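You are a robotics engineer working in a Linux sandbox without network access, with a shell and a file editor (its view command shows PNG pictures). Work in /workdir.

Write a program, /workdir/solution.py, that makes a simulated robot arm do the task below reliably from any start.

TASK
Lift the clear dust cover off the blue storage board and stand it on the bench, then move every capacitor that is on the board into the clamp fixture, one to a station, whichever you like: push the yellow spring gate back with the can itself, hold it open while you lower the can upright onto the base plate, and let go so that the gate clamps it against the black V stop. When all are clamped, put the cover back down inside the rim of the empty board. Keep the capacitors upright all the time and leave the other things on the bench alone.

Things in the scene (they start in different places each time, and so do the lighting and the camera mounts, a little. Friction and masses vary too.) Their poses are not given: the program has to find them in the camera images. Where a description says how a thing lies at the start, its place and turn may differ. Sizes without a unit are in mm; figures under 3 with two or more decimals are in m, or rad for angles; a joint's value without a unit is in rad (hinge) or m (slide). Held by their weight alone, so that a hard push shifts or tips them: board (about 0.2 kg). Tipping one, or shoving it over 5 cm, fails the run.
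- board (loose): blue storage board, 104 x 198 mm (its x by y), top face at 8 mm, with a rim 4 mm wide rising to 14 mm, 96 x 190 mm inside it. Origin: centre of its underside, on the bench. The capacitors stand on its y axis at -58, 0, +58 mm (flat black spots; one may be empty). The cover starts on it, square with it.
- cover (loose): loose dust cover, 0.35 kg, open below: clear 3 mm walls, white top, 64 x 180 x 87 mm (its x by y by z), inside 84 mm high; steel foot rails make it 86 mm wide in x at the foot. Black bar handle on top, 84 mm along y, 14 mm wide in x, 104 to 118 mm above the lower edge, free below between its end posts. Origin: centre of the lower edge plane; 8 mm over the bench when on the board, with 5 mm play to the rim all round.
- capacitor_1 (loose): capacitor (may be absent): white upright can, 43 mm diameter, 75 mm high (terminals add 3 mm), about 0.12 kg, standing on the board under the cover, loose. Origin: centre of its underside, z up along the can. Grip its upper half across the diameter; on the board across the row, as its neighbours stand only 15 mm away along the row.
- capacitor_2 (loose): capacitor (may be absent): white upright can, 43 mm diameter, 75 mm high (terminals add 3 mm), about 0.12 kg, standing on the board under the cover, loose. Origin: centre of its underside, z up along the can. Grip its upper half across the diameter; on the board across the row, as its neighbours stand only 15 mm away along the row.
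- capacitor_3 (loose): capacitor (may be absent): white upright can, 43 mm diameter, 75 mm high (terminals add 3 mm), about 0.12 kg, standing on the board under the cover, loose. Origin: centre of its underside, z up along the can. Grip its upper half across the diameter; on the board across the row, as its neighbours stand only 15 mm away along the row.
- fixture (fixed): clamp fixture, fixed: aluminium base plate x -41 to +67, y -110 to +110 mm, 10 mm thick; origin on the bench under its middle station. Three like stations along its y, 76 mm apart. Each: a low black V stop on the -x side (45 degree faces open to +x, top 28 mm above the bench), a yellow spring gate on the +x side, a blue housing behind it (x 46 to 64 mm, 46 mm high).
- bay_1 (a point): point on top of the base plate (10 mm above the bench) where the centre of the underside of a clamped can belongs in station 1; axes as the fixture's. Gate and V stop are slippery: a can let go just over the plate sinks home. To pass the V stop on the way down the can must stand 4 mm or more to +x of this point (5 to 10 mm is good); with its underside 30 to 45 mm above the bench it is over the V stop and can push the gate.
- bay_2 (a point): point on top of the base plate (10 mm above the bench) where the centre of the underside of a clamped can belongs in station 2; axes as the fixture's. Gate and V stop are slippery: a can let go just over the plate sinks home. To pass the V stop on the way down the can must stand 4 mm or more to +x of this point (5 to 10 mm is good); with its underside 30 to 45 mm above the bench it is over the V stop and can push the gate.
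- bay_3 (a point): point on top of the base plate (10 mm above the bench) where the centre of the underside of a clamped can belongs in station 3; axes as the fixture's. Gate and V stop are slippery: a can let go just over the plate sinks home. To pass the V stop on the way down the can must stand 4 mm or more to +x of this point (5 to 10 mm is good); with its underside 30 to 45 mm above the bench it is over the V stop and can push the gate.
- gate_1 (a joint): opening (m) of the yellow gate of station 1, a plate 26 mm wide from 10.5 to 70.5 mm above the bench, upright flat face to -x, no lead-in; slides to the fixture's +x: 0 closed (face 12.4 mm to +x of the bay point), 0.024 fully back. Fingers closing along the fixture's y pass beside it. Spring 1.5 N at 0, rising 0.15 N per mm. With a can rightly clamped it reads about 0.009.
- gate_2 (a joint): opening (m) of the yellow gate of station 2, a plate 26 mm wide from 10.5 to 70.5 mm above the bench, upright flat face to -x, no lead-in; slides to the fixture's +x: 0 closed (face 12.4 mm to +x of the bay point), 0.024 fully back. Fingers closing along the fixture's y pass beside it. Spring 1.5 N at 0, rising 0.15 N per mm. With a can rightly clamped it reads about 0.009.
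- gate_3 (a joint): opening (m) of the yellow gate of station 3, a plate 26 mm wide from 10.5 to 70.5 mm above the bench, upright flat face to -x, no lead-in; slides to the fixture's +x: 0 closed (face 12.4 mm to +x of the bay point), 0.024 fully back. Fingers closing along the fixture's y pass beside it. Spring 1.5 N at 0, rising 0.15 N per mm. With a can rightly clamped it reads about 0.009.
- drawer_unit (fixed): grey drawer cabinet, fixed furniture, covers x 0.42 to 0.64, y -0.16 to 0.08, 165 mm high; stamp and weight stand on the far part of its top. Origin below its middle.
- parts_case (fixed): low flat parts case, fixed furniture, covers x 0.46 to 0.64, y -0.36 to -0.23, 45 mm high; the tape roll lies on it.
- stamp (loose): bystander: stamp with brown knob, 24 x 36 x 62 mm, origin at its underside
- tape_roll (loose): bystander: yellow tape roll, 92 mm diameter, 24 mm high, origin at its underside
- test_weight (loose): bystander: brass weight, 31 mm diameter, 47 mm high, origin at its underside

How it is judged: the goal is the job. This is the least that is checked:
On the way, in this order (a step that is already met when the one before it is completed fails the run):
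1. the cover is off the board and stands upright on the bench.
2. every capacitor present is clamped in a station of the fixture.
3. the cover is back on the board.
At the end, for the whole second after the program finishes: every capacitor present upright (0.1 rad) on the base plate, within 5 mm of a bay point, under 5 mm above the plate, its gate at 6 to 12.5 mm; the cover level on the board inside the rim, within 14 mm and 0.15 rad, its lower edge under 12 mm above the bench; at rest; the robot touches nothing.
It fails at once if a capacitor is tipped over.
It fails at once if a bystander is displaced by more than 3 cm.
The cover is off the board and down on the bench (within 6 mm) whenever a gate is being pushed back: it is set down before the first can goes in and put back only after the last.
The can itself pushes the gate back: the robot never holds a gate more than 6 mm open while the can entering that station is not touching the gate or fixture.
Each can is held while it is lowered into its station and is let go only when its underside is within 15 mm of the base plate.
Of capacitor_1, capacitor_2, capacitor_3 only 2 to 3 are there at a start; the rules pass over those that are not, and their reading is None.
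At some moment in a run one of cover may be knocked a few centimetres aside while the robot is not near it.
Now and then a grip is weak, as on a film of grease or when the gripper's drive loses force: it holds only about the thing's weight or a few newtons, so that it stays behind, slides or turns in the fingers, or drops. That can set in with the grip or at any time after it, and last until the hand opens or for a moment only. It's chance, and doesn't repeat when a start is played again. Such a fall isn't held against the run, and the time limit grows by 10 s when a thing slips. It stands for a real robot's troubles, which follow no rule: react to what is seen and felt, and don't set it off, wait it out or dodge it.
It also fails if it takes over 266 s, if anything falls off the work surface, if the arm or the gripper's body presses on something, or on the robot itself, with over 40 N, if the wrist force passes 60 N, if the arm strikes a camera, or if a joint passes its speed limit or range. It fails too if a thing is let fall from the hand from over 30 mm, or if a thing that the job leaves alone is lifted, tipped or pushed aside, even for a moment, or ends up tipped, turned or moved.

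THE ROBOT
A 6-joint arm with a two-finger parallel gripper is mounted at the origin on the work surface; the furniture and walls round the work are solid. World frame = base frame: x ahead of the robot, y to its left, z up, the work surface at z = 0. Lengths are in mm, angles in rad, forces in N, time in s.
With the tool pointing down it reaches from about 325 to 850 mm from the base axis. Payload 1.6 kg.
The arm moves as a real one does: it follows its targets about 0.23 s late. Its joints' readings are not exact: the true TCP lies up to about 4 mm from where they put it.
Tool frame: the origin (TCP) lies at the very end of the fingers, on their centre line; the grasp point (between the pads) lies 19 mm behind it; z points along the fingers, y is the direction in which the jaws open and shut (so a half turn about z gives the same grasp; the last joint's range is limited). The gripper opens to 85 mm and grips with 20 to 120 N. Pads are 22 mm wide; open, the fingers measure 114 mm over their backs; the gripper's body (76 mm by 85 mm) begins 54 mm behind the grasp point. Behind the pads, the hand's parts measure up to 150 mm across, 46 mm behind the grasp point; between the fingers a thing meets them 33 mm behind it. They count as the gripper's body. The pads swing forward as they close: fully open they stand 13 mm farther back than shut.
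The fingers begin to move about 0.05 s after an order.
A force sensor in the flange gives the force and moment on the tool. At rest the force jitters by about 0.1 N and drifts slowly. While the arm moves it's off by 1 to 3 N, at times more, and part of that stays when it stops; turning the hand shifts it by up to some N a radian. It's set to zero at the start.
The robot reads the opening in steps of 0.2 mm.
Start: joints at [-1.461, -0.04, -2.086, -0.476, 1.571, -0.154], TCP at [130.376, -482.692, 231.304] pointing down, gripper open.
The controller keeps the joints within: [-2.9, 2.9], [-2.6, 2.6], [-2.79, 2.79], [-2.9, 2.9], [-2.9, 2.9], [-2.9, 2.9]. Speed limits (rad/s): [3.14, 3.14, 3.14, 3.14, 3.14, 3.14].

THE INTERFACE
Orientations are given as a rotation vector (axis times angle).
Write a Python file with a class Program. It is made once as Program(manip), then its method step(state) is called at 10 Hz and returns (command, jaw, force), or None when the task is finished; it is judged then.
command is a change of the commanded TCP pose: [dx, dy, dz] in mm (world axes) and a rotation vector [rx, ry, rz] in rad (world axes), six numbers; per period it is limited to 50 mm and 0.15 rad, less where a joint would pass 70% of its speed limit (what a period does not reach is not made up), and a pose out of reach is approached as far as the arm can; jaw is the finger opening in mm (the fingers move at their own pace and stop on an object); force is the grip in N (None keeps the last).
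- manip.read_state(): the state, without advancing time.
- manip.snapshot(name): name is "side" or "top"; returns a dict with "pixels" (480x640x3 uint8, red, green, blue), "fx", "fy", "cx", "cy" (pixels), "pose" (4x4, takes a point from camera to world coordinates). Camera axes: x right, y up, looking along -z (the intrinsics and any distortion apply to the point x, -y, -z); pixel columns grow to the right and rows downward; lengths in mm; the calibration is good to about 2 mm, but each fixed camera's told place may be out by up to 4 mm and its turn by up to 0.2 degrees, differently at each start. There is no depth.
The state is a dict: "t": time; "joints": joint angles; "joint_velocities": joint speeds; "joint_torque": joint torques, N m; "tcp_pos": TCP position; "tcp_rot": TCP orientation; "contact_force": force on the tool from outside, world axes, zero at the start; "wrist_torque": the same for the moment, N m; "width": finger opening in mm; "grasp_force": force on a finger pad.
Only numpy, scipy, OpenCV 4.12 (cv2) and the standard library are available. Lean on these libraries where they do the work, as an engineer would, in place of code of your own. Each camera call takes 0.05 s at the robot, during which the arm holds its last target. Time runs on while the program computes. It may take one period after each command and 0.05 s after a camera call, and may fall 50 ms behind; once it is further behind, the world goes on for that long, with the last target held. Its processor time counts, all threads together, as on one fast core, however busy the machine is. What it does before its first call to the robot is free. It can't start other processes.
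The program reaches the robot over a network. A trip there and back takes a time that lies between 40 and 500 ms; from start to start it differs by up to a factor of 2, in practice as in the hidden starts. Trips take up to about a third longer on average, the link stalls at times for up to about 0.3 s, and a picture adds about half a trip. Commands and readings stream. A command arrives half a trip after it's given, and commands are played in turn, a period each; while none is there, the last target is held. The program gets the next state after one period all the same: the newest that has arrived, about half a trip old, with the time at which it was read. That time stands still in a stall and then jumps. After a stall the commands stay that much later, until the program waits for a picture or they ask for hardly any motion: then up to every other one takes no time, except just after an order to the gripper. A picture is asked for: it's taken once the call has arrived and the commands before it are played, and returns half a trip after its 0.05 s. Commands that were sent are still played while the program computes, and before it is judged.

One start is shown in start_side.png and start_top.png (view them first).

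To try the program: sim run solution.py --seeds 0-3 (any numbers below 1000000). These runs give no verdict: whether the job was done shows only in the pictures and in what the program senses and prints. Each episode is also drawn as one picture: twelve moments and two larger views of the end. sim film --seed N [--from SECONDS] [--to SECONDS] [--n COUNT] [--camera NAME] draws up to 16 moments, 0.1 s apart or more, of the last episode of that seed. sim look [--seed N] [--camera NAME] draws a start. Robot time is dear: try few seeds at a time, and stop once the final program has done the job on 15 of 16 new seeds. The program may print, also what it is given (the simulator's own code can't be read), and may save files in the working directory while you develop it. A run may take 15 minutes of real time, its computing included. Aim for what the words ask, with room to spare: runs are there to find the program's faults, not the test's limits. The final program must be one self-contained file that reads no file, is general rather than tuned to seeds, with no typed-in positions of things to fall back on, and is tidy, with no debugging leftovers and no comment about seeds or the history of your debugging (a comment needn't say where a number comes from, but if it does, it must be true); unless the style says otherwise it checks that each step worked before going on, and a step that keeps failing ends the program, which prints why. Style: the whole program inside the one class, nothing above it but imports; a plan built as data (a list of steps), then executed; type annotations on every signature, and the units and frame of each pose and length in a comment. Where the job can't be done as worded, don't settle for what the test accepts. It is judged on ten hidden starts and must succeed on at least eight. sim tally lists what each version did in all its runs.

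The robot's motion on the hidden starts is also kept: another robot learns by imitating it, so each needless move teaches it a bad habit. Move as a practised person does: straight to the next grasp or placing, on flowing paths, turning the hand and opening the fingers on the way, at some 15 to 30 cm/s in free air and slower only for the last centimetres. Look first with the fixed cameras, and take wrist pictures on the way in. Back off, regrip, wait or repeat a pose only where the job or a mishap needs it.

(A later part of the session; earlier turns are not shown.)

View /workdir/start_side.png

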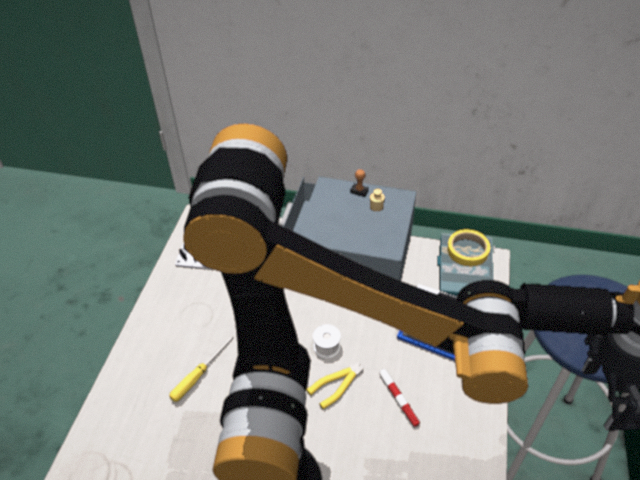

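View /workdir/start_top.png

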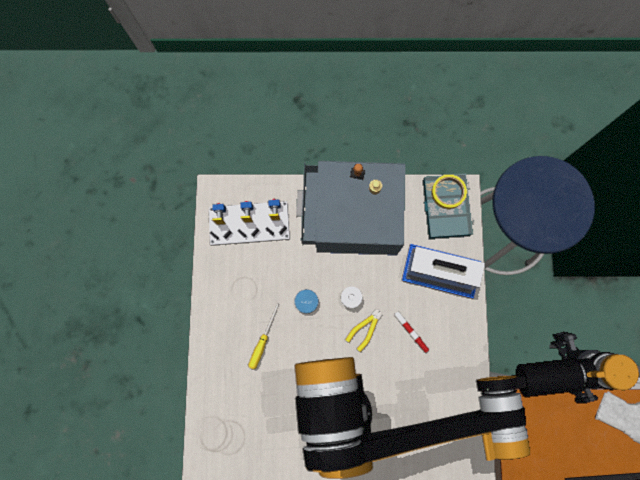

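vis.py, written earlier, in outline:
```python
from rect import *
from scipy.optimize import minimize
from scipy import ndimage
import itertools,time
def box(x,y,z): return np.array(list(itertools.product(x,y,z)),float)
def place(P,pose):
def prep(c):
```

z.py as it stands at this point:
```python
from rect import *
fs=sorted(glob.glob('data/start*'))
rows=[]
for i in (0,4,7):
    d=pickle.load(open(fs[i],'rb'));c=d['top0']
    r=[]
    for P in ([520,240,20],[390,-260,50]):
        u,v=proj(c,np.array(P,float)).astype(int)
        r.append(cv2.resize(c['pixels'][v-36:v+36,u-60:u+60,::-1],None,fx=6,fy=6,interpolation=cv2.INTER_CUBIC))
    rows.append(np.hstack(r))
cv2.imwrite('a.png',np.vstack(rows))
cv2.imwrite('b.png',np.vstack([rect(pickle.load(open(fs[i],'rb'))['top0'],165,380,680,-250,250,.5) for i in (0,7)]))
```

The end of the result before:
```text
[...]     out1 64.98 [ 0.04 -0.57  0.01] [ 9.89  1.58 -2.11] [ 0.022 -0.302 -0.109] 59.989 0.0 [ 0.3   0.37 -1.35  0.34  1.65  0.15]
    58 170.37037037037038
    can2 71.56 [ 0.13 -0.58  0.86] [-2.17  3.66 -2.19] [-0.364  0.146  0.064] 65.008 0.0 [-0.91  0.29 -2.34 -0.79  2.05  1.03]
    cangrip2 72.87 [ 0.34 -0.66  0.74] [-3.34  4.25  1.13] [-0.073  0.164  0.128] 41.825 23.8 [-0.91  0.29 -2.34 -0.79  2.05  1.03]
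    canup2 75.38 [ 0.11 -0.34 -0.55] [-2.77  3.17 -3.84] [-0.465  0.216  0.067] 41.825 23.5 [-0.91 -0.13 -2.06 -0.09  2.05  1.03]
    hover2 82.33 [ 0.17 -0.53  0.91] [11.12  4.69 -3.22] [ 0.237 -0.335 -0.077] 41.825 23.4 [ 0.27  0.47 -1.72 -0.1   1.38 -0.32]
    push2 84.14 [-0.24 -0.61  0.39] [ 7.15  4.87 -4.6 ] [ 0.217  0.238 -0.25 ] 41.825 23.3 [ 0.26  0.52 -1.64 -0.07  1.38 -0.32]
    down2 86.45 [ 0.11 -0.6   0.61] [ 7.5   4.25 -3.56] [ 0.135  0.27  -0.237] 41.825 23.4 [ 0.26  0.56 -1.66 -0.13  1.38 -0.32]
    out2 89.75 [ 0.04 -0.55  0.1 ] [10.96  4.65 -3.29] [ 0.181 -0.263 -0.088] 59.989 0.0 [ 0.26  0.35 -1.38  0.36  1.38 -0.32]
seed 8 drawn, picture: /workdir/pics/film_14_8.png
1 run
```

```bash
cd /workdir; ls data; cat > z.py <<'E'
from vis import *
log,pics=pickle.load(open('data/ex_180190.pkl','rb'))
def crop(c,P,w=60,h=45,k=4):
    u,v=proj(c,np.array(P,float)).astype(int)
    im=cv2.copyMakeBorder(c['pixels'],100,100,100,100,0)
    return cv2.resize(im[v-h+100:v+h+100,u-w+100:u+w+100,::-1],None,fx=k,fy=k,interpolation=cv2.INTER_CUBIC)
if __name__=='__main__':
  cv2.imwrite('a.png',np.vstack([np.hstack([crop(pics[n][cam],pics[n]['cmd'][:3]-[0,0,30],45,45,4) for n in ns for cam in('top','side')]) for ns in (('over','at'),('lifted','parked'),('released','can0'),('hover0','hover1'),('hover2','down2'))]))
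  ims=[]
  for cam,n in(('side','released'),('top','released')): ims.append(crop(pics[n][cam],[520,100,100],90,60,8))
  cv2.imwrite('b.png',np.vstack(ims))
E
python3 z.py
```

View /workdir/a.png

View /workdir/b.png

```text
ex_1.pkl
ex_180190.pkl
start_177610.pkl
start_180190.pkl
start_181274.pkl
start_189939.pkl
start_190222.pkl
start_203454.pkl
start_205704.pkl
start_205705.pkl
start_207484.pkl
start_207527.pkl
```

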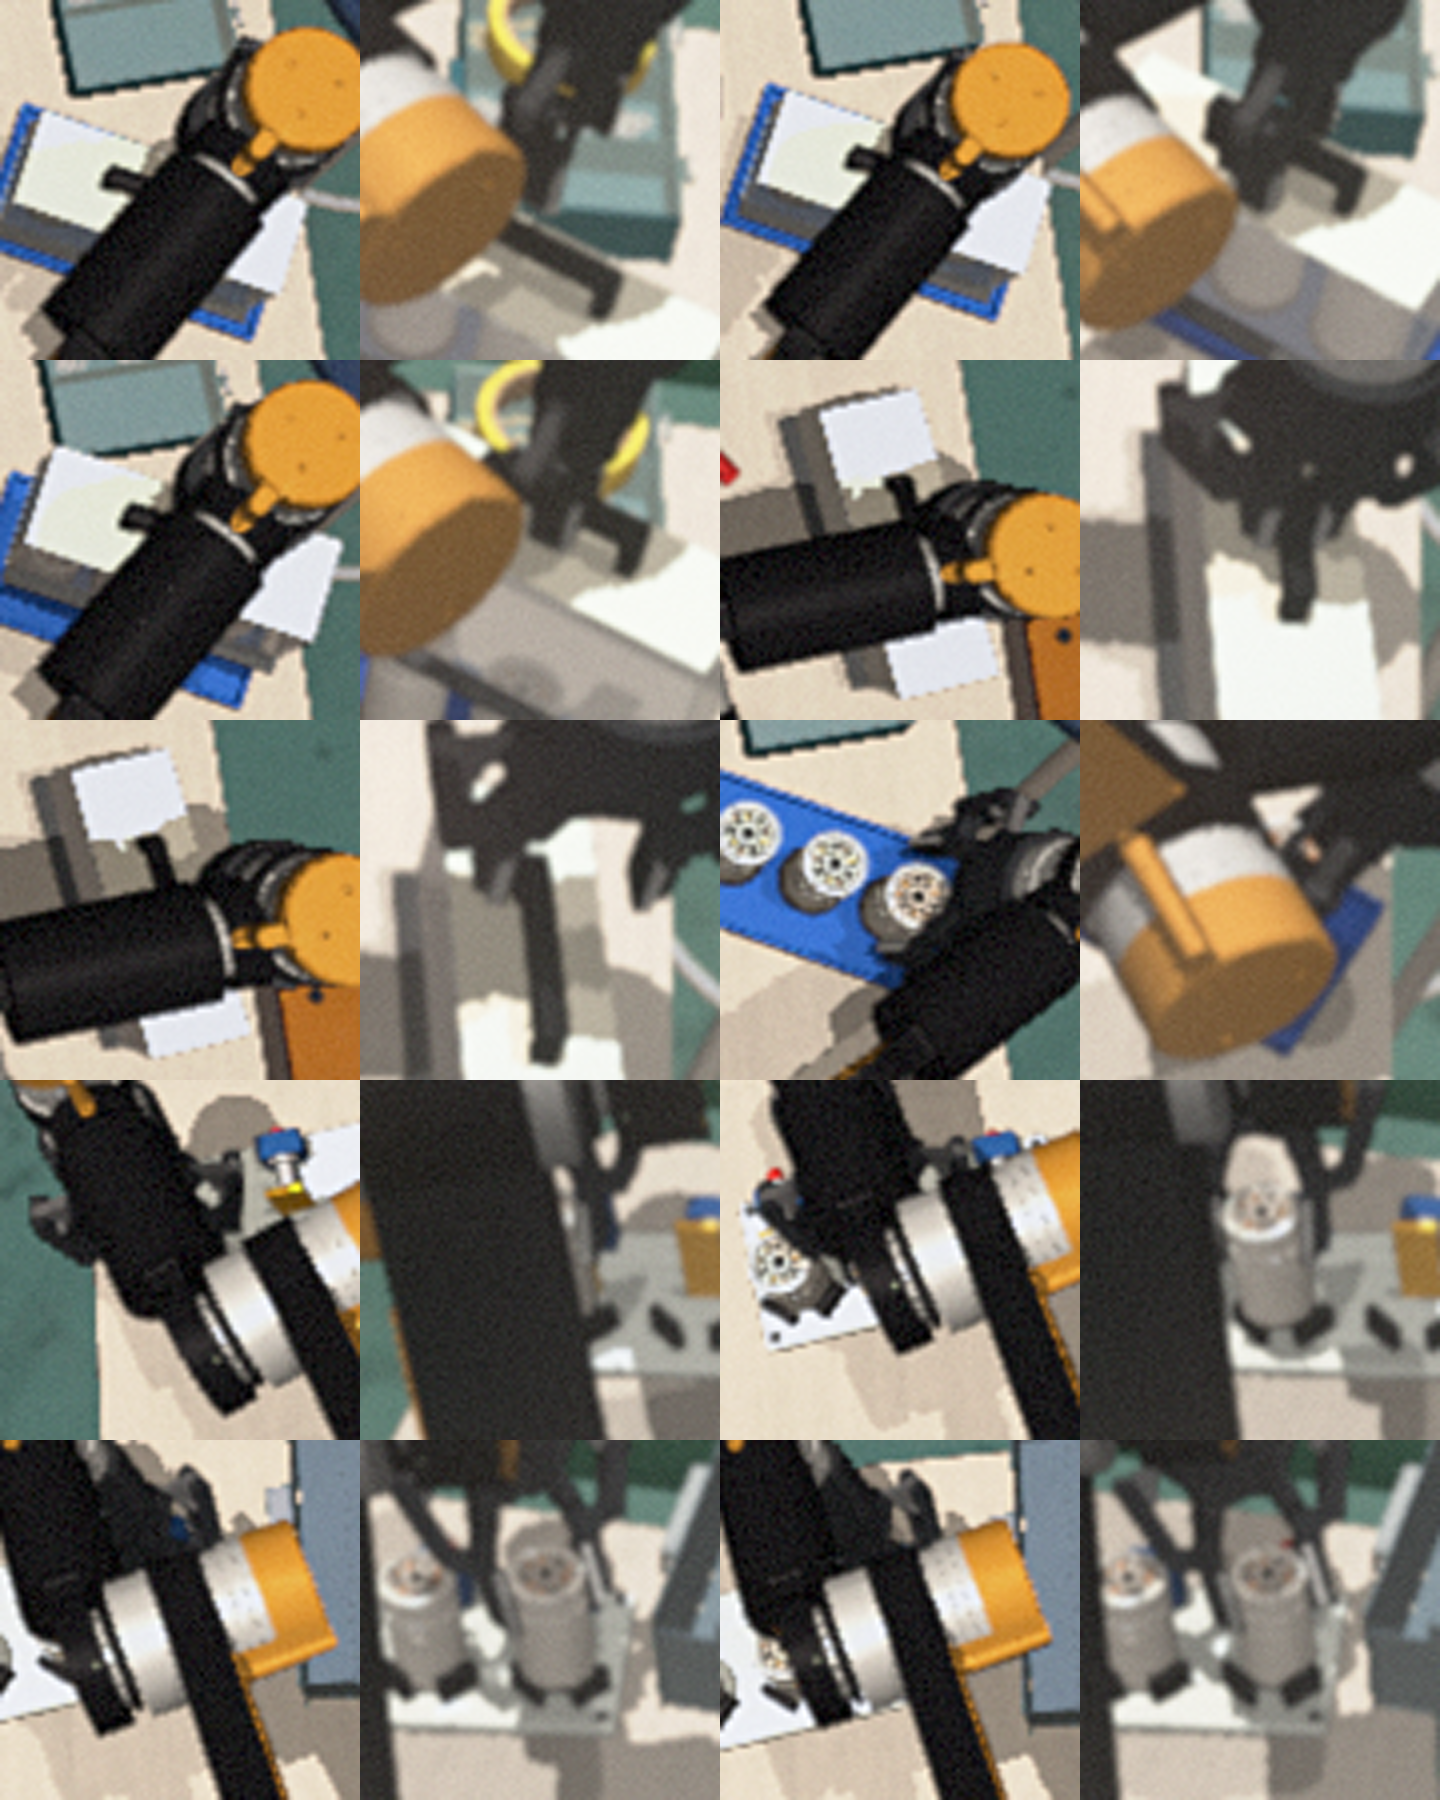

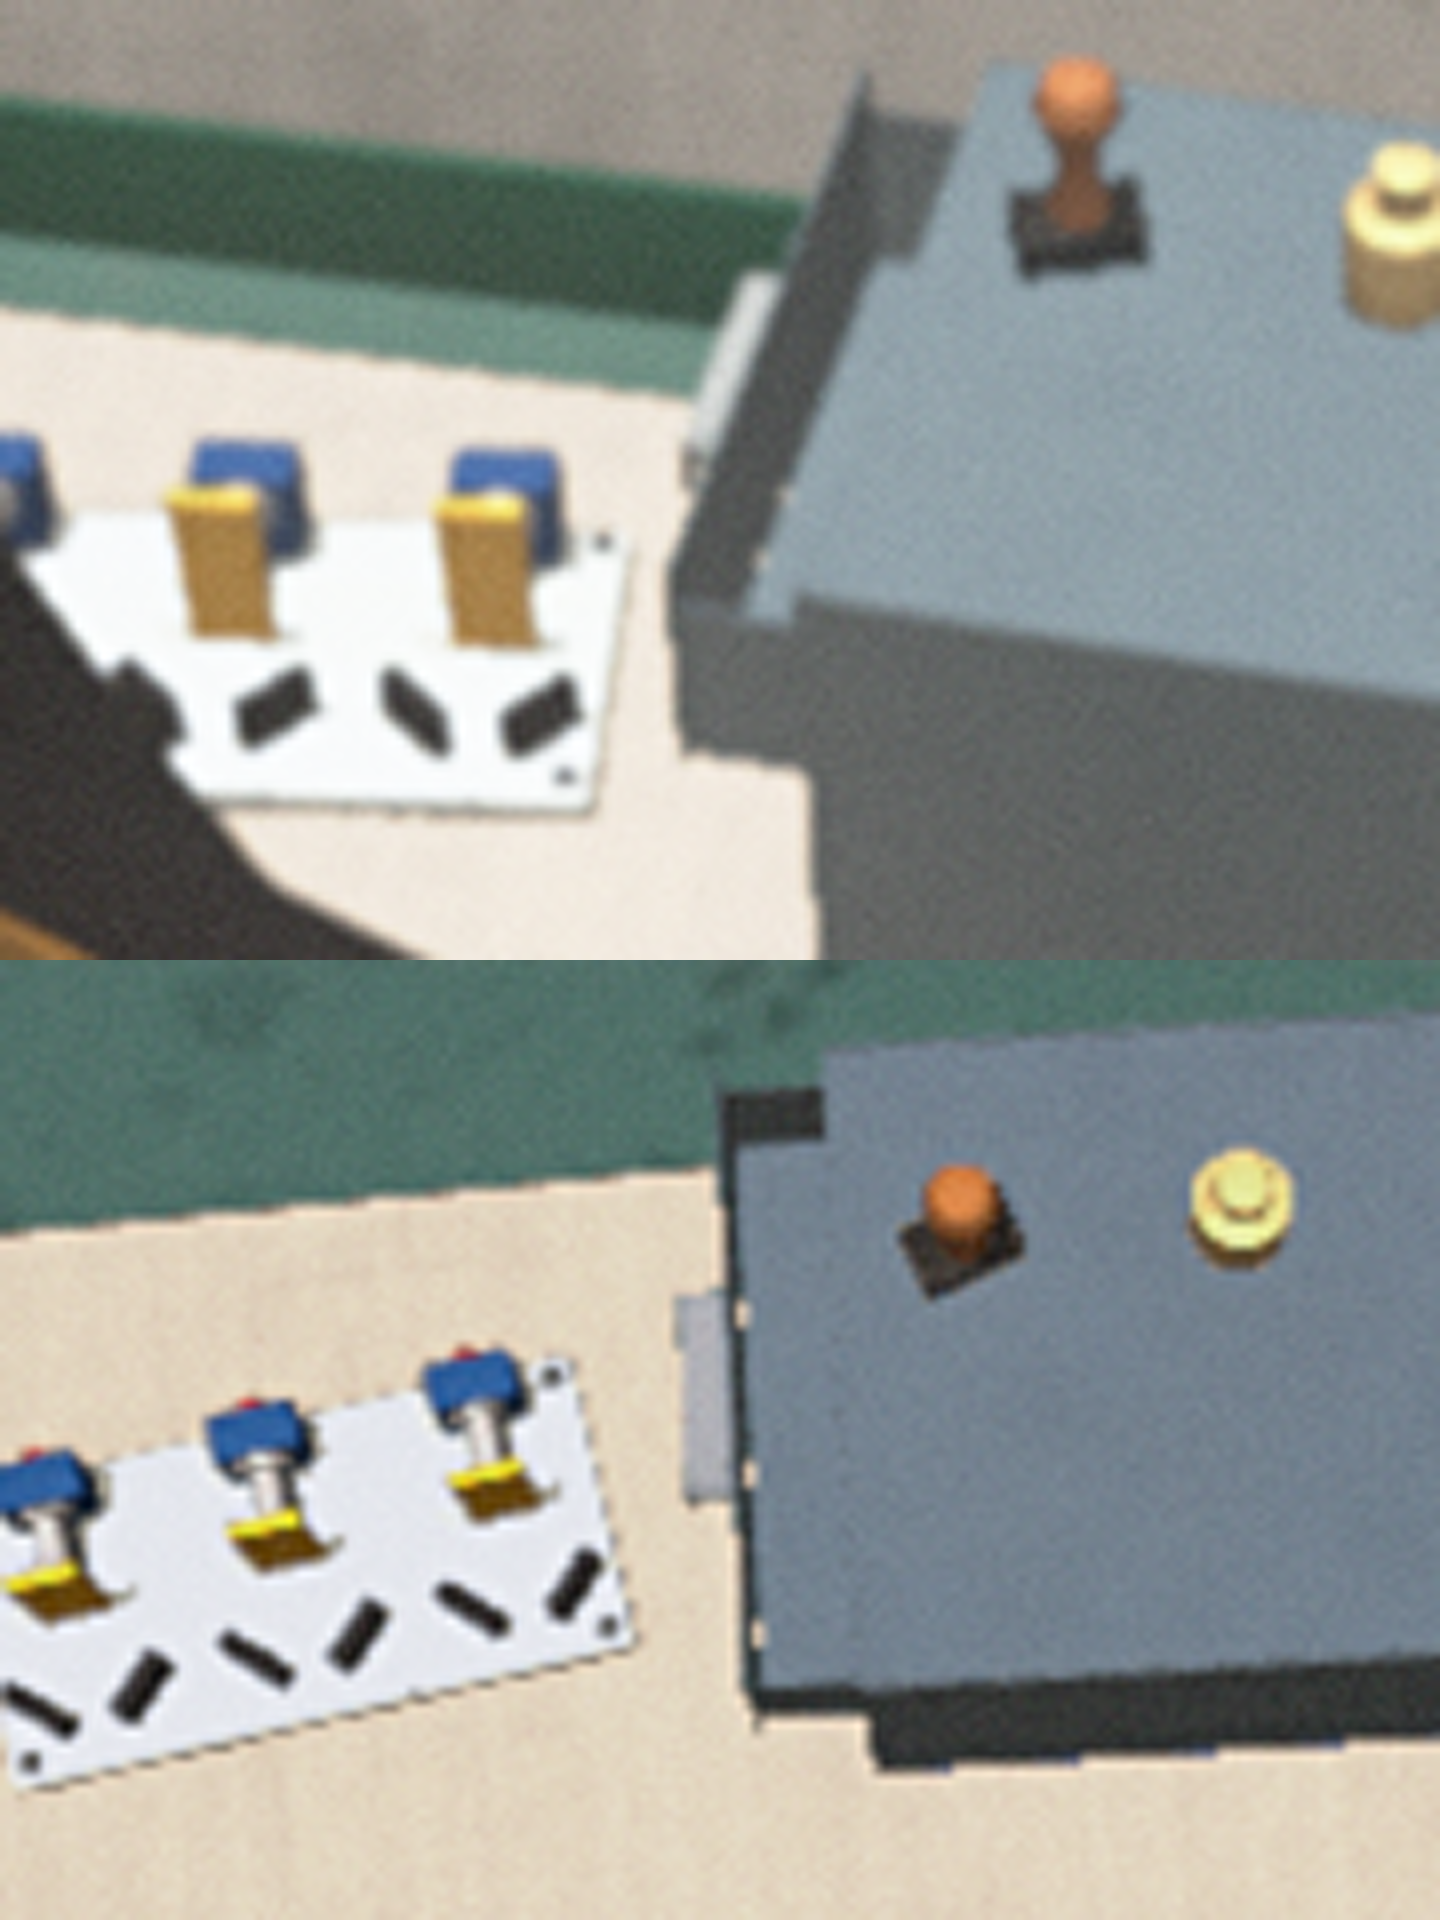

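```bash
cd /workdir; cat > cap.py <<'E'
from z import *
from scipy.spatial.transform import Rotation
from scipy.optimize import least_squares
obs=[];ims=[]
for n,p in pics.items():
    if n=='poses':continue
    st=p['st'];ax=-Rotation.from_rotvec(st['tcp_rot']).as_matrix()[:,2]
    c=p['top'];im=c['pixels'].astype(np.float32);o=im[...,0]-im[...,2]
    m=cv2.morphologyEx((o>130).astype(np.uint8),cv2.MORPH_OPEN,cv2.getStructuringElement(2,(13,13)))
    k,l,s,ce=cv2.connectedComponentsWithStats(m);uv=proj(c,st['tcp_pos']+350*ax)
    if k<2: continue
    i=1+np.argmin(np.linalg.norm(ce[1:]-uv,axis=1))
    if np.linalg.norm(ce[i]-uv)<25 and ce[i,0]<615: obs.append((n,c,st['tcp_pos'],ax,ce[i],np.sqrt(s[i,4]/np.pi)))
    ims.append(crop(c,st['tcp_pos']+350*ax,24,24,5))
f=lambda x:np.concatenate([proj(c,t+x[0]*a+[x[1],x[2],0])-u for n,c,t,a,u,r in obs])
r=least_squares(f,[350,0,0],loss='soft_l1');print(r.x)
for o,e in zip(obs,r.fun.reshape(-1,2)): print(o[0],e.round(2),(o[5]*(o[1]['pose'][2,3]-o[2][2]-r.x[0])/539).round(1))
cv2.imwrite('a.png',np.vstack([np.hstack(ims[i:i+6]) for i in range(0,24,6)]))
E
python3 cap.py
```

View /workdir/a.png

```text
[ 2.69343922e+02 -3.89094141e-02 -1.16912920e+00]
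over [-0.13 -0.21] 28.3
at [ 0.41 -0.04] 28.7
grip [ 0.38 -0.06] 28.8
lifted [0.16 0.08] 28.3
parked [-1.12  0.23] 29.2
```

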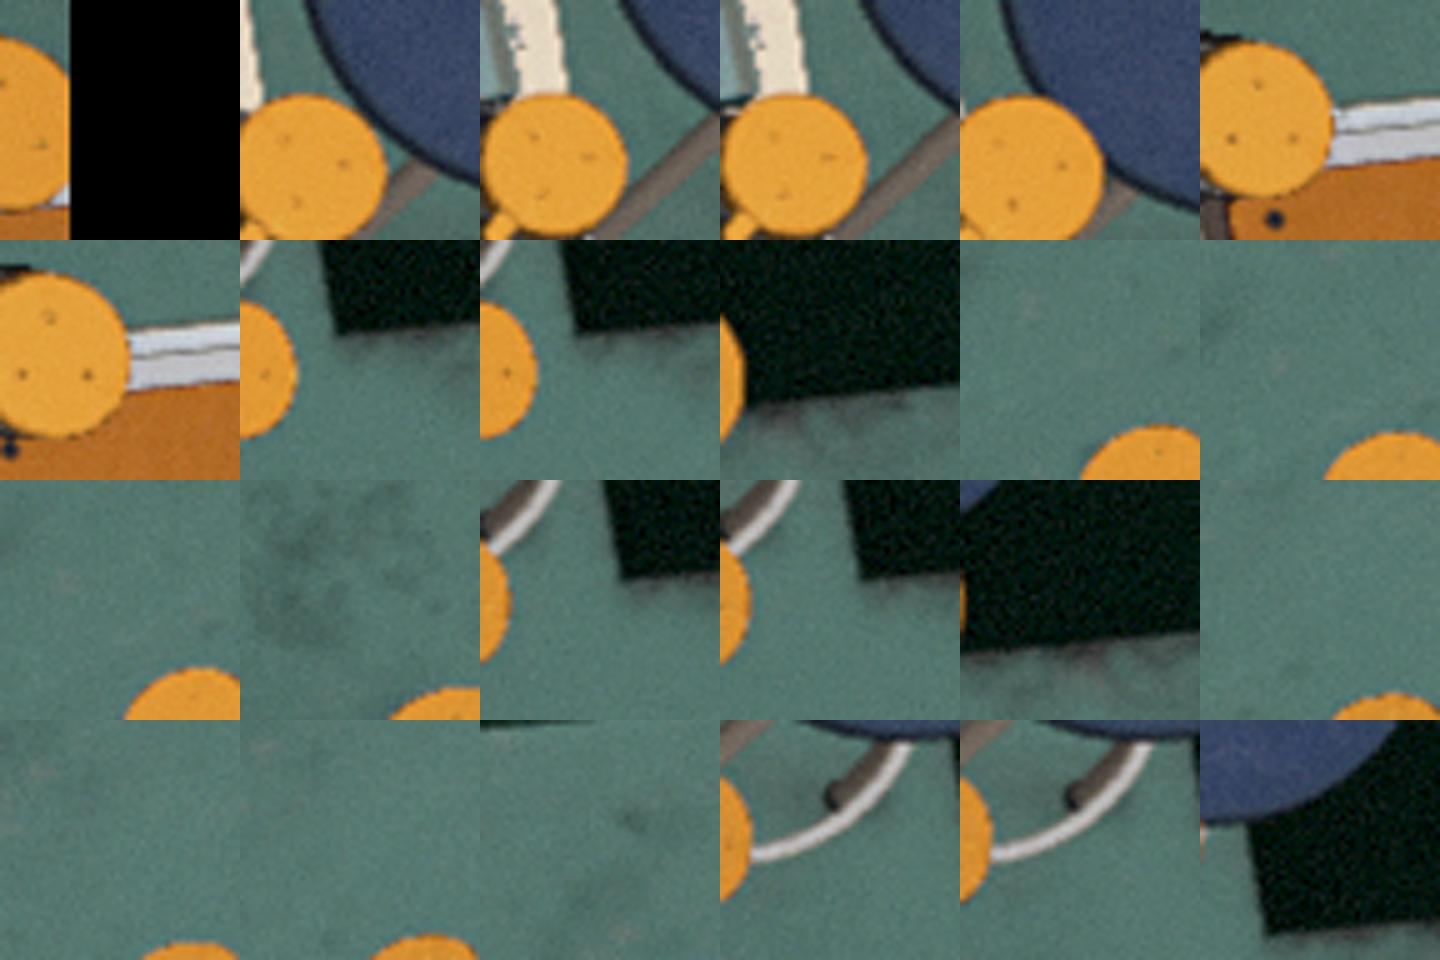

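```bash
cd /workdir; cat > l.py <<'E'
from z import *
np.set_printoptions(suppress=True,linewidth=200,precision=2)
from scipy.spatial.transform import Rotation as R
for st,t,r,j in log[:62]+[x for x in log if 56.0<x[0]['t']<63.5]:
    print(round(st['t'],2),st['tcp_pos'],t,(R.from_rotvec(st['tcp_rot'])*R.from_rotvec(r).inv()).as_rotvec()*1000,st['contact_force'],st['wrist_torque'],round(st['width'],1),round(st['grasp_force'],1),j)
E
python3 l.py
```

```text
0.0 [ 130.29 -482.14  230.79] [ 130.31 -482.19  230.79] [2.34 0.73 0.  ] [0. 0. 0.] [-0.01  0.    0.  ] 85.3 0.0 85
0.07 [ 130.3  -482.15  230.81] [ 130.31 -482.19  230.79] [2.3  0.73 0.01] [ 0.13 -0.04  0.1 ] [-0.01 -0.   -0.01] 85.3 0.0 85
0.17 [ 130.29 -482.16  230.85] [ 130.31 -482.19  230.79] [2.21 0.73 0.  ] [-0.02  0.04 -0.22] [ 0. -0. -0.] 85.1 0.0 85
0.27 [ 130.34 -482.63  231.41] [ 130.31 -482.19  230.79] [-0.16  0.46 -0.  ] [0.03 0.24 0.02] [ 0.01 -0.01  0.01] 85.1 0.0 85
0.37 [ 130.4  -483.02  231.87] [ 130.31 -482.19  230.79] [-2.11  0.2   0.  ] [ 0.25  0.51 -0.06] [0.01 0.01 0.  ] 85.1 0.0 85
0.47 [ 130.51 -483.24  232.12] [ 131.75 -480.96  230.49] [-3.17 -0.28  4.19] [ 0.33  0.79 -0.25] [-0.01  0.01 -0.02] 85.1 0.0 50
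0.88 [ 130.56 -482.79  231.44] [ 135.89 -477.44  229.63] [-2.53 -0.66 16.24] [ 0.55  0.35 -0.29] [-0.01 -0.01 -0.01] 85.1 0.0 50
0.97 [ 130.54 -482.63  231.35] [ 142.46 -471.86  228.26] [-2.49 -0.64 35.35] [ 0.72  0.31 -0.31] [-0.01 -0.01 -0.01] 75.0 0.0 50
1.07 [ 130.51 -481.96  231.08] [ 151.19 -464.44  226.45] [-2.47 -0.58 54.58] [ 0.02 -0.02  0.22] [ 0.  0. -0.] 60.9 0.0 50
1.18 [ 132.99 -479.72  230.49] [ 161.8  -455.41  224.24] [-2.49  0.43 77.46] [-0.02  0.41 -0.36] [-0.02  0.02  0.01] 50.2 0.0 50
1.27 [ 138.11 -475.71  229.54] [ 174.04 -445.    221.7 ] [ -2.51   0.09 100.17] [-0.3   0.11 -0.36] [-0.01  0.02  0.01] 50.0 0.0 50
1.38 [ 145.2  -469.95  228.15] [ 187.63 -433.44  218.87] [ -2.51   0.04 120.95] [-0.03  0.19  0.25] [-0.    0.    0.01] 50.0 0.0 50
1.48 [ 154.14 -462.59  226.36] [ 202.3  -420.97  215.83] [ -2.55   0.01 138.6 ] [-0.51 -0.87  0.09] [-0.    0.01  0.  ] 50.0 0.0 50
1.57 [ 164.86 -453.71  224.2 ] [ 217.78 -407.81  212.61] [ -2.58  -0.04 153.11] [-0.14  1.28  0.05] [-0.    0.01  0.01] 50.0 0.0 50
1.68 [ 177.13 -443.5   221.7 ] [ 233.8  -394.19  209.28] [ -2.6   -0.1  164.49] [-1.08  0.86  1.08] [0.   0.   0.03] 50.0 0.0 50
1.77 [ 190.72 -432.18  218.92] [ 250.09 -380.34  205.89] [ -2.59  -0.18 172.72] [-0.47  0.56  0.15] [-0.   -0.    0.03] 50.0 0.0 50
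1.88 [ 205.34 -419.97  215.92] [ 266.37 -366.49  202.51] [ -2.59  -0.27 177.81] [-1.15  2.11  0.21] [-0.    0.    0.03] 50.0 0.0 50
1.98 [ 220.73 -407.07  212.75] [ 282.39 -352.86  199.18] [ -2.54  -0.37 179.79] [-0.85  1.27  0.16] [0.   0.01 0.03] 50.0 0.0 50
2.08 [ 236.59 -393.73  209.47] [ 297.87 -339.7   195.96] [ -2.46  -0.46 178.62] [-1.67  1.06 -0.31] [0.   0.01 0.02] 50.0 0.0 50
2.17 [ 251.33 -381.29  206.41] [ 312.54 -327.23  192.91] [ -2.37  -0.54 178.34] [-1.05  1.07 -0.09] [-0.01  0.    0.05] 50.0 0.0 50
2.2 [ 256.7  -376.74  205.3 ] [ 326.13 -315.67  190.09] [ -2.33  -0.53 202.41] [-1.56  1.63  0.22] [ 0.   -0.01  0.04] 50.0 0.0 50
2.2 [ 256.7  -376.74  205.3 ] [ 338.37 -305.27  187.55] [ -2.34  -0.49 238.02] [-1.56  1.63  0.22] [ 0.   -0.01  0.04] 50.0 0.0 50
2.48 [ 292.   -346.26  199.31] [ 348.99 -296.24  185.34] [ -2.68  -4.78 173.59] [-1.63  2.6  -0.04] [ 0.02 -0.04  0.06] 50.0 0.0 50
2.58 [ 296.54 -342.14  198.28] [ 357.72 -288.81  183.52] [ -3.33  -3.72 182.38] [-2.81  2.2  -0.11] [0.01 0.02 0.07] 50.0 0.0 50
2.67 [ 302.8  -336.76  196.66] [ 364.29 -283.23  182.16] [ -4.82  -0.55 176.32] [-2.51  1.8  -0.2 ] [-0.01  0.04  0.06] 50.0 0.0 50
2.77 [ 313.25 -328.02  194.48] [ 368.43 -279.71  181.3 ] [ -4.62  -0.65 158.13] [-2.34  2.27  0.15] [0.01 0.   0.06] 50.0 0.0 50
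2.88 [ 324.79 -318.32  192.08] [ 369.87 -278.48  181.  ] [ -4.39  -0.76 129.22] [-3.02  2.53  0.07] [ 0.01 -0.01  0.08] 50.0 0.0 50
2.98 [ 336.15 -308.52  189.64] [ 369.87 -278.48  181.  ] [-4.05 -0.77 97.29] [-2.88  3.15 -0.15] [ 0.02 -0.01  0.07] 50.0 0.0 50
3.08 [ 347.08 -298.35  186.99] [ 369.87 -278.48  181.  ] [-0.99 -2.71 69.85] [-3.52  1.95  0.32] [ 0.   -0.01  0.07] 50.0 0.0 50
3.17 [ 355.12 -290.4   184.42] [ 369.87 -278.48  181.  ] [ 0.58 -1.73 45.17] [-2.66  4.2  -0.  ] [ 0.01 -0.02  0.06] 50.0 0.0 50
3.27 [ 361.39 -284.53  182.77] [ 369.87 -278.48  181.  ] [ 1.18 -1.24 26.41] [-2.39  3.9  -0.43] [ 0.02 -0.02  0.08] 50.0 0.0 50
3.38 [ 365.56 -281.2   182.02] [ 369.87 -278.48  181.  ] [ 0.3  -0.6  14.02] [-2.95  3.98 -0.32] [ 0.03 -0.01  0.09] 50.0 0.0 50
3.48 [ 367.89 -279.79  181.75] [ 369.87 -278.48  179.98] [-0.71 -0.14  6.78] [-3.21  3.82 -0.01] [ 0.01 -0.    0.07] 50.0 0.0 50
3.91 [ 369.85 -279.03  181.5 ] [ 369.87 -278.48  177.11] [-2.03  0.78 -0.17] [-2.62  3.99 -0.17] [0.   0.   0.09] 50.0 0.0 50
4.01 [ 369.96 -279.1   181.44] [ 369.87 -278.48  172.68] [-2.28  0.68 -0.25] [-2.68  4.   -0.06] [0.01 0.01 0.08] 50.0 0.0 50
4.11 [ 370.37 -279.5   181.26] [ 369.87 -278.48  166.97] [-3.31 -0.22 -0.24] [-3.22  3.99 -0.35] [-0.    0.    0.09] 50.0 0.0 50
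4.21 [ 370.81 -279.94  179.99] [ 369.87 -278.48  160.26] [-4.46 -1.26 -0.23] [-3.24  4.1   0.02] [0.02 0.   0.1 ] 50.0 0.0 50
4.31 [ 370.53 -279.64  176.36] [ 369.87 -278.48  152.84] [-3.64 -0.44 -0.2 ] [-1.93  4.09  0.73] [ 0.01 -0.01  0.08] 50.0 0.0 50
4.41 [ 370.34 -279.44  171.58] [ 369.87 -278.48  144.99] [-3.09  0.11 -0.19] [-2.51  4.21  0.9 ] [ 0.01 -0.02  0.08] 50.0 0.0 50
4.51 [ 370.23 -279.32  165.76] [ 369.87 -278.48  137.01] [-2.73  0.47 -0.18] [-2.3   3.52  0.67] [ 0.02 -0.    0.08] 50.0 0.0 50
4.61 [ 370.17 -279.26  159.09] [ 369.87 -278.48  129.16] [-2.49  0.7  -0.18] [-2.82  4.03  1.06] [ 0.01 -0.01  0.09] 50.0 0.0 50
4.71 [ 370.14 -279.23  151.81] [ 369.87 -278.48  121.74] [-2.34  0.84 -0.18] [-2.6   4.63  0.43] [ 0.01 -0.01  0.1 ] 50.0 0.0 50
4.81 [ 370.13 -279.22  144.18] [ 369.87 -278.48  115.03] [-2.23  0.95 -0.18] [-2.13  4.53  0.17] [0.01 0.01 0.1 ] 50.0 0.0 50
4.91 [ 370.12 -279.21  136.48] [ 369.87 -278.48  109.32] [-2.18  1.   -0.18] [-2.1   3.86  0.96] [ 0.01 -0.01  0.08] 50.0 0.0 50
5.01 [ 370.1  -279.19  128.96] [ 369.87 -278.48  104.89] [-2.11  1.07 -0.18] [-2.98  4.02  0.25] [ 0.01 -0.01  0.09] 50.0 0.0 50
5.11 [ 370.08 -279.16  121.91] [ 369.87 -278.48  102.02] [-2.09  1.08 -0.18] [-2.95  4.2   0.06] [ 0.02 -0.    0.08] 50.0 0.0 50
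5.21 [ 370.05 -279.13  115.62] [ 369.87 -278.48  101.  ] [-2.08  1.08 -0.19] [-2.59  4.04  0.31] [ 0.   -0.02  0.08] 50.0 0.0 50
5.31 [ 370.01 -279.1   110.36] [ 369.87 -278.48  101.  ] [-2.08  1.09 -0.19] [-2.62  3.96  0.07] [ 0.01 -0.    0.07] 50.0 0.0 50
5.4 [ 369.98 -279.06  106.69] [ 369.87 -278.48  101.  ] [-2.07  1.11 -0.18] [-2.93  3.61  0.06] [ 0.01 -0.01  0.08] 50.0 0.0 50
5.51 [ 369.97 -279.05  103.96] [ 369.87 -278.48  101.  ] [-2.14  1.03 -0.18] [-2.49  4.34  0.37] [ 0.02 -0.02  0.09] 50.0 0.0 50
5.61 [ 369.98 -279.06  102.71] [ 369.87 -278.48  101.  ] [-2.28  0.9  -0.18] [-2.4   4.21  0.12] [-0.01 -0.    0.09] 50.0 0.0 50
5.71 [ 369.99 -279.08  102.12] [ 369.87 -278.48  101.  ] [-2.38  0.8  -0.18] [-2.5   4.16  0.02] [0.   0.01 0.09] 50.0 0.0 50
5.81 [ 369.99 -279.07  101.82] [ 369.87 -278.48  101.  ] [-2.39  0.79 -0.17] [-2.24  4.11  0.38] [0.01 0.   0.09] 50.0 0.0 0
6.21 [ 369.96 -279.04  101.55] [ 369.87 -278.48  101.  ] [-2.3   0.88 -0.18] [-2.5   3.71  0.48] [ 0.   -0.01  0.08] 50.0 0.0 0
6.3 [ 369.96 -279.04  101.54] [ 369.87 -278.48  101.  ] [-2.3   0.9  -0.18] [-2.22  3.95  0.35] [ 0.02 -0.02  0.09] 41.6 0.0 0
6.41 [ 369.93 -279.06  101.53] [ 369.87 -278.48  101.  ] [-2.36  1.   -0.19] [-2.49  3.98  0.44] [ 0.01 -0.01  0.09] 25.6 0.0 0
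6.51 [ 369.85 -279.12  101.51] [ 369.87 -278.48  101.  ] [-2.8   1.26  2.4 ] [-3.54  4.87  4.35] [0.17 0.18 0.2 ] 13.4 29.0 0
6.61 [ 369.85 -279.14  101.52] [ 369.87 -278.48  101.  ] [-2.85  1.3   1.83] [-2.48  3.64  0.47] [0.04 0.01 0.08] 13.4 28.3 0
6.71 [ 369.85 -279.14  101.52] [ 369.87 -278.48  101.  ] [-2.85  1.31  1.83] [-2.49  3.7   0.34] [0.02 0.03 0.09] 13.4 28.3 0
6.81 [ 369.85 -279.14  101.52] [ 369.87 -278.48  101.  ] [-2.84  1.31  1.83] [-2.66  3.59  0.26] [0.03 0.02 0.07] 13.4 28.3 0
6.91 [ 369.85 -279.14  101.52] [ 369.87 -278.48  101.  ] [-2.85  1.31  1.83] [-2.52  3.6   0.28] [0.02 0.02 0.07] 13.4 28.3 0
7.01 [ 369.85 -279.14  101.52] [ 369.87 -278.48  101.  ] [-2.85  1.31  1.83] [-2.48  3.68  0.42] [0.03 0.02 0.08] 13.4 28.3 0
56.05 [475.96 250.44 191.72] [475.55 250.92 143.3 ] [ 0.31 -2.36 -0.25] [10.29  0.92 -1.93] [ 0.04 -0.39 -0.1 ] 41.8 22.4 0
56.15 [475.98 250.46 179.73] [475.55 250.92 131.09] [ 0.29 -2.29 -0.23] [ 9.76  1.45 -2.63] [ 0.03 -0.39 -0.1 ] 41.8 22.4 0
56.25 [475.98 250.46 167.35] [475.55 250.92 119.59] [ 0.27 -2.22 -0.23] [ 9.84  1.46 -2.93] [ 0.03 -0.39 -0.1 ] 41.8 22.4 0
56.35 [475.97 250.46 154.87] [475.55 250.92 109.08] [ 0.25 -2.15 -0.23] [ 9.6   0.82 -2.54] [ 0.03 -0.39 -0.1 ] 41.8 22.4 0
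56.38 [475.96 250.45 151.76] [475.55 250.92  99.84] [ 0.24 -2.13 -0.23] [ 9.68  1.07 -2.58] [ 0.04 -0.4  -0.1 ] 41.8 22.4 0
56.38 [475.96 250.45 151.76] [475.55 250.92  92.17] [ 0.24 -2.13 -0.23] [ 9.68  1.07 -2.58] [ 0.04 -0.4  -0.1 ] 41.8 22.4 0
56.65 [475.62 250.34 125.69] [475.55 250.92  86.33] [ 0.09 -1.67 -0.23] [ 9.94  1.52 -3.03] [ 0.04 -0.39 -0.11] 41.8 22.4 0
56.75 [476.04 250.48 120.81] [475.55 250.92  82.62] [ 0.6  -3.29 -0.22] [10.09  1.09 -2.76] [ 0.03 -0.38 -0.1 ] 41.8 22.4 0
56.85 [475.95 250.45 113.67] [475.55 250.92  81.33] [ 0.53 -3.03 -0.23] [10.51  1.1  -3.48] [ 0.04 -0.38 -0.09] 41.8 22.4 0
56.95 [475.8  250.4  105.65] [475.55 250.92  81.33] [ 0.36 -2.49 -0.23] [ 9.75  1.78 -3.87] [ 0.03 -0.4  -0.11] 41.8 22.4 0
57.05 [475.7  250.37  98.08] [475.55 250.92  81.33] [ 0.26 -2.19 -0.22] [ 9.59  1.31 -3.55] [ 0.03 -0.39 -0.1 ] 41.8 22.4 0
57.15 [475.65 250.35  91.75] [475.55 250.92  81.33] [ 0.22 -2.09 -0.23] [ 9.93  1.01 -3.24] [ 0.03 -0.39 -0.09] 41.8 22.4 0
57.25 [475.61 250.34  87.17] [475.55 250.92  81.33] [ 0.22 -2.09 -0.23] [10.14  1.65 -4.  ] [ 0.04 -0.39 -0.1 ] 41.8 22.4 0
57.35 [475.64 250.35  84.45] [475.55 250.92  81.33] [ 0.28 -2.26 -0.23] [ 9.34  1.41 -3.45] [ 0.03 -0.39 -0.09] 41.8 22.4 0
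57.45 [475.69 250.37  83.11] [476.21 251.01  81.33] [ 0.36 -2.5  -0.23] [10.12  1.   -3.61] [ 0.04 -0.39 -0.1 ] 41.8 22.4 0
57.95 [475.63 250.42  81.89] [478.02 251.26  81.33] [ 0.37 -2.51 -0.1 ] [ 9.61  0.93 -3.5 ] [ 0.02 -0.4  -0.09] 41.8 22.4 0
58.05 [475.6  250.41  81.76] [480.68 251.63  81.33] [ 0.29 -2.29 -0.1 ] [ 9.82  1.09 -3.3 ] [ 0.04 -0.39 -0.1 ] 41.8 22.4 0
58.15 [475.44 250.36  81.23] [483.92 252.07  81.33] [ 0.08 -1.32  0.07] [ 9.8   1.06 -3.08] [ 0.04 -0.39 -0.1 ] 41.8 22.4 0
58.25 [476.49 250.65  81.04] [487.43 252.56  81.33] [ 0.09 -1.55  0.4 ] [ 9.65  0.98 -3.76] [ 0.03 -0.39 -0.11] 41.8 22.4 0
58.35 [478.57 251.26  81.37] [490.95 253.05  81.33] [ 0.23 -2.02  0.9 ] [ 9.16  0.98 -3.89] [ 0.04 -0.39 -0.08] 41.8 22.4 0
58.45 [481.24 251.82  81.57] [494.19 253.49  81.33] [ 0.31 -2.24  1.19] [ 8.99  1.49 -2.94] [ 0.04 -0.4  -0.09] 41.8 22.4 0
58.55 [484.46 252.14  81.69] [496.85 253.86  81.33] [ 0.33 -2.37  0.9 ] [ 8.94  1.54 -3.91] [ 0.03 -0.39 -0.1 ] 41.8 22.4 0
58.65 [487.42 252.41  81.53] [498.66 254.11  81.33] [ 0.2  -1.25  0.54] [ 7.25  1.46 -3.86] [ 0.01 -0.02 -0.1 ] 41.8 22.5 0
58.75 [490.65 252.83  81.52] [499.32 254.21  81.33] [ 0.54 -1.09  0.1 ] [ 7.    1.03 -3.62] [-0.02  0.06 -0.09] 41.8 22.5 0
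58.85 [493.59 253.25  81.55] [499.32 254.21  81.33] [ 0.99 -1.01 -0.37] [ 6.43  0.93 -3.71] [-0.03  0.13 -0.1 ] 41.8 22.6 0
58.95 [495.91 253.58  81.57] [499.32 254.21  81.33] [ 1.34 -1.   -0.72] [ 6.68  0.97 -3.39] [-0.05  0.16 -0.12] 41.8 22.6 0
59.05 [497.43 253.79  81.6 ] [499.32 254.21  81.33] [ 1.56 -1.02 -0.93] [ 6.55  1.13 -4.32] [-0.05  0.19 -0.11] 41.8 22.6 0
59.15 [498.28 253.86  81.62] [499.32 254.21  81.33] [ 1.49 -1.21 -0.42] [ 6.21  1.22 -4.25] [ 0.01  0.21 -0.14] 41.8 22.7 0
59.25 [498.78 253.83  81.7 ] [499.32 254.21  81.33] [ 1.21 -1.6  -0.08] [ 6.15  1.36 -4.08] [ 0.    0.21 -0.12] 41.8 22.7 0
59.35 [499.05 253.79  81.75] [499.32 254.21  81.02] [ 1.41 -1.79  0.83] [ 6.23  1.41 -3.89] [ 0.    0.23 -0.11] 41.8 22.7 0
59.75 [499.37 253.71  81.85] [499.32 254.21  80.16] [ 0.95 -2.3   0.66] [ 5.84  1.28 -3.71] [ 0.02  0.25 -0.11] 41.8 22.7 0
59.85 [499.38 253.71  81.85] [499.32 254.21  78.83] [ 0.79 -2.32  0.36] [ 5.87  1.32 -3.43] [ 0.03  0.28 -0.11] 41.8 22.7 0
59.95 [499.37 253.65  81.73] [499.32 254.21  77.12] [ 0.43 -2.21  0.23] [ 6.06  0.79 -3.1 ] [-0.04  0.31 -0.09] 41.8 22.7 0
60.05 [499.34 253.59  81.28] [499.32 254.21  75.1 ] [ 0.13 -1.71  0.07] [ 5.93  0.78 -2.79] [-0.06  0.33 -0.11] 41.8 22.7 0
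60.15 [499.94 253.72  80.7 ] [499.32 254.21  72.88] [ 0.52 -3.09 -0.1 ] [ 6.    0.49 -2.34] [-0.08  0.33 -0.08] 41.8 22.7 0
60.17 [500.11 253.78  80.51] [499.32 254.21  70.52] [ 0.62 -3.48 -0.12] [ 5.67  0.49 -2.71] [-0.08  0.35 -0.09] 41.8 22.7 0
60.35 [500.03 253.75  77.88] [499.32 254.21  68.13] [ 0.58 -3.44 -0.18] [ 5.98  0.89 -2.92] [-0.06  0.33 -0.1 ] 41.8 22.7 0
60.45 [499.83 253.69  76.65] [499.32 254.21  65.77] [ 0.47 -3.12 -0.21] [ 6.47  0.6  -2.7 ] [-0.06  0.31 -0.1 ] 41.8 22.7 0
60.55 [499.72 253.65  75.22] [499.32 254.21  63.55] [ 0.42 -3.   -0.22] [ 6.58  1.17 -2.64] [-0.07  0.31 -0.11] 41.8 22.7 0
60.65 [499.61 253.62  73.33] [499.32 254.21  61.54] [ 0.34 -2.78 -0.23] [ 5.64  0.9  -3.12] [-0.07  0.28 -0.11] 41.8 22.7 0
60.75 [499.54 253.6   71.17] [499.32 254.21  59.82] [ 0.29 -2.63 -0.24] [ 5.57  0.91 -2.89] [-0.06  0.27 -0.09] 41.8 22.7 0
60.85 [499.5  253.58  68.89] [499.32 254.21  58.49] [ 0.26 -2.52 -0.25] [ 6.26  0.93 -2.71] [-0.06  0.28 -0.11] 41.8 22.7 0
60.95 [499.47 253.58  66.63] [499.32 254.21  57.63] [ 0.24 -2.47 -0.25] [ 5.82  0.79 -2.59] [-0.06  0.28 -0.09] 41.8 22.7 0
61.05 [499.45 253.57  64.48] [499.32 254.21  57.33] [ 0.22 -2.42 -0.25] [ 6.55  0.78 -2.72] [-0.07  0.28 -0.11] 41.8 22.7 0
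61.15 [499.44 253.57  62.53] [499.32 254.21  57.33] [ 0.22 -2.41 -0.25] [ 6.16  0.98 -2.43] [-0.07  0.27 -0.1 ] 41.8 22.7 0
61.25 [499.44 253.57  60.86] [499.32 254.21  57.33] [ 0.22 -2.41 -0.25] [ 6.18  0.79 -2.97] [-0.06  0.28 -0.09] 41.8 22.7 0
61.35 [499.43 253.56  59.57] [499.32 254.21  57.33] [ 0.22 -2.39 -0.24] [ 6.07  0.77 -2.56] [-0.06  0.27 -0.1 ] 41.8 22.7 0
61.45 [499.43 253.56  58.72] [499.32 254.21  57.33] [ 0.22 -2.41 -0.25] [ 6.07  1.03 -1.88] [-0.04  0.28 -0.11] 41.8 22.7 0
61.55 [499.44 253.57  58.26] [499.32 254.21  57.33] [ 0.23 -2.46 -0.24] [ 5.91  1.03 -2.55] [-0.06  0.28 -0.09] 41.8 22.7 0
61.65 [499.45 253.57  58.05] [499.32 254.21  57.33] [ 0.25 -2.5  -0.25] [ 5.87  0.99 -2.63] [-0.05  0.28 -0.1 ] 41.8 22.7 60
62.12 [499.45 253.57  57.86] [499.32 254.21  57.33] [ 0.25 -2.49 -0.24] [ 5.84  0.83 -2.6 ] [-0.06  0.29 -0.11] 41.8 22.7 60
62.22 [500.26 252.8   57.94] [499.32 254.21  57.33] [-2.26 -5.16  1.14] [ 9.78  0.47 -2.13] [-0.06 -0.29 -0.05] 52.6 0.0 60
62.32 [500.38 252.79  58.  ] [499.32 254.21  57.33] [-1.24 -4.99  0.04] [ 9.9   1.51 -2.02] [ 0.02 -0.29 -0.09] 60.0 0.0 60
62.42 [500.36 252.86  57.98] [499.29 254.2   58.55] [-0.51 -4.68 -0.6 ] [ 9.51  1.33 -2.5 ] [ 0.02 -0.3  -0.11] 60.0 0.0 60
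62.52 [500.34 252.99  58.01] [499.22 254.19  62.07] [-0.   -4.58 -0.88] [ 9.85  1.6  -2.11] [ 0.02 -0.29 -0.1 ] 60.0 0.0 60
62.61 [500.31 253.06  58.  ] [499.1  254.17  67.63] [ 0.28 -4.45 -1.05] [ 9.53  1.55 -2.14] [ 0.02 -0.28 -0.1 ] 60.0 0.0 60
62.72 [499.95 253.07  57.93] [498.94 254.15  75.  ] [ 0.18 -3.27 -1.09] [ 9.94  1.19 -2.31] [ 0.03 -0.3  -0.1 ] 60.0 0.0 60
62.82 [498.64 252.83  59.  ] [498.75 254.13  83.94] [-0.83  0.46 -0.94] [ 9.68  1.16 -3.37] [ 0.02 -0.3  -0.11] 60.0 0.0 60
62.91 [498.73 253.07  63.08] [498.54 254.1   94.2 ] [-0.54 -0.15 -0.66] [ 9.66  0.81 -3.71] [ 0.02 -0.31 -0.09] 60.0 0.0 60
63.02 [498.92 253.36  69.95] [498.29 254.06 105.55] [-0.16 -1.29 -0.48] [ 9.3   1.64 -2.6 ] [ 0.02 -0.31 -0.11] 60.0 0.0 60
63.12 [498.94 253.5   77.76] [498.03 254.03 117.74] [ 0.08 -1.87 -0.3 ] [10.25  1.56 -2.85] [ 0.01 -0.31 -0.09] 60.0 0.0 60
63.22 [498.87 253.57  86.88] [497.76 253.99 130.53] [ 0.23 -2.2  -0.19] [ 9.65  1.18 -3.32] [ 0.02 -0.32 -0.1 ] 60.0 0.0 60
63.32 [498.75 253.6   97.17] [497.48 253.95 143.69] [ 0.33 -2.39 -0.12] [ 9.56  1.24 -3.08] [ 0.02 -0.3  -0.09] 60.0 0.0 60
63.42 [498.59 253.6  108.43] [497.2  253.91 156.96] [ 0.33 -2.49 -0.18] [ 9.37  1.3  -3.08] [ 0.01 -0.32 -0.09] 60.0 0.0 60
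```

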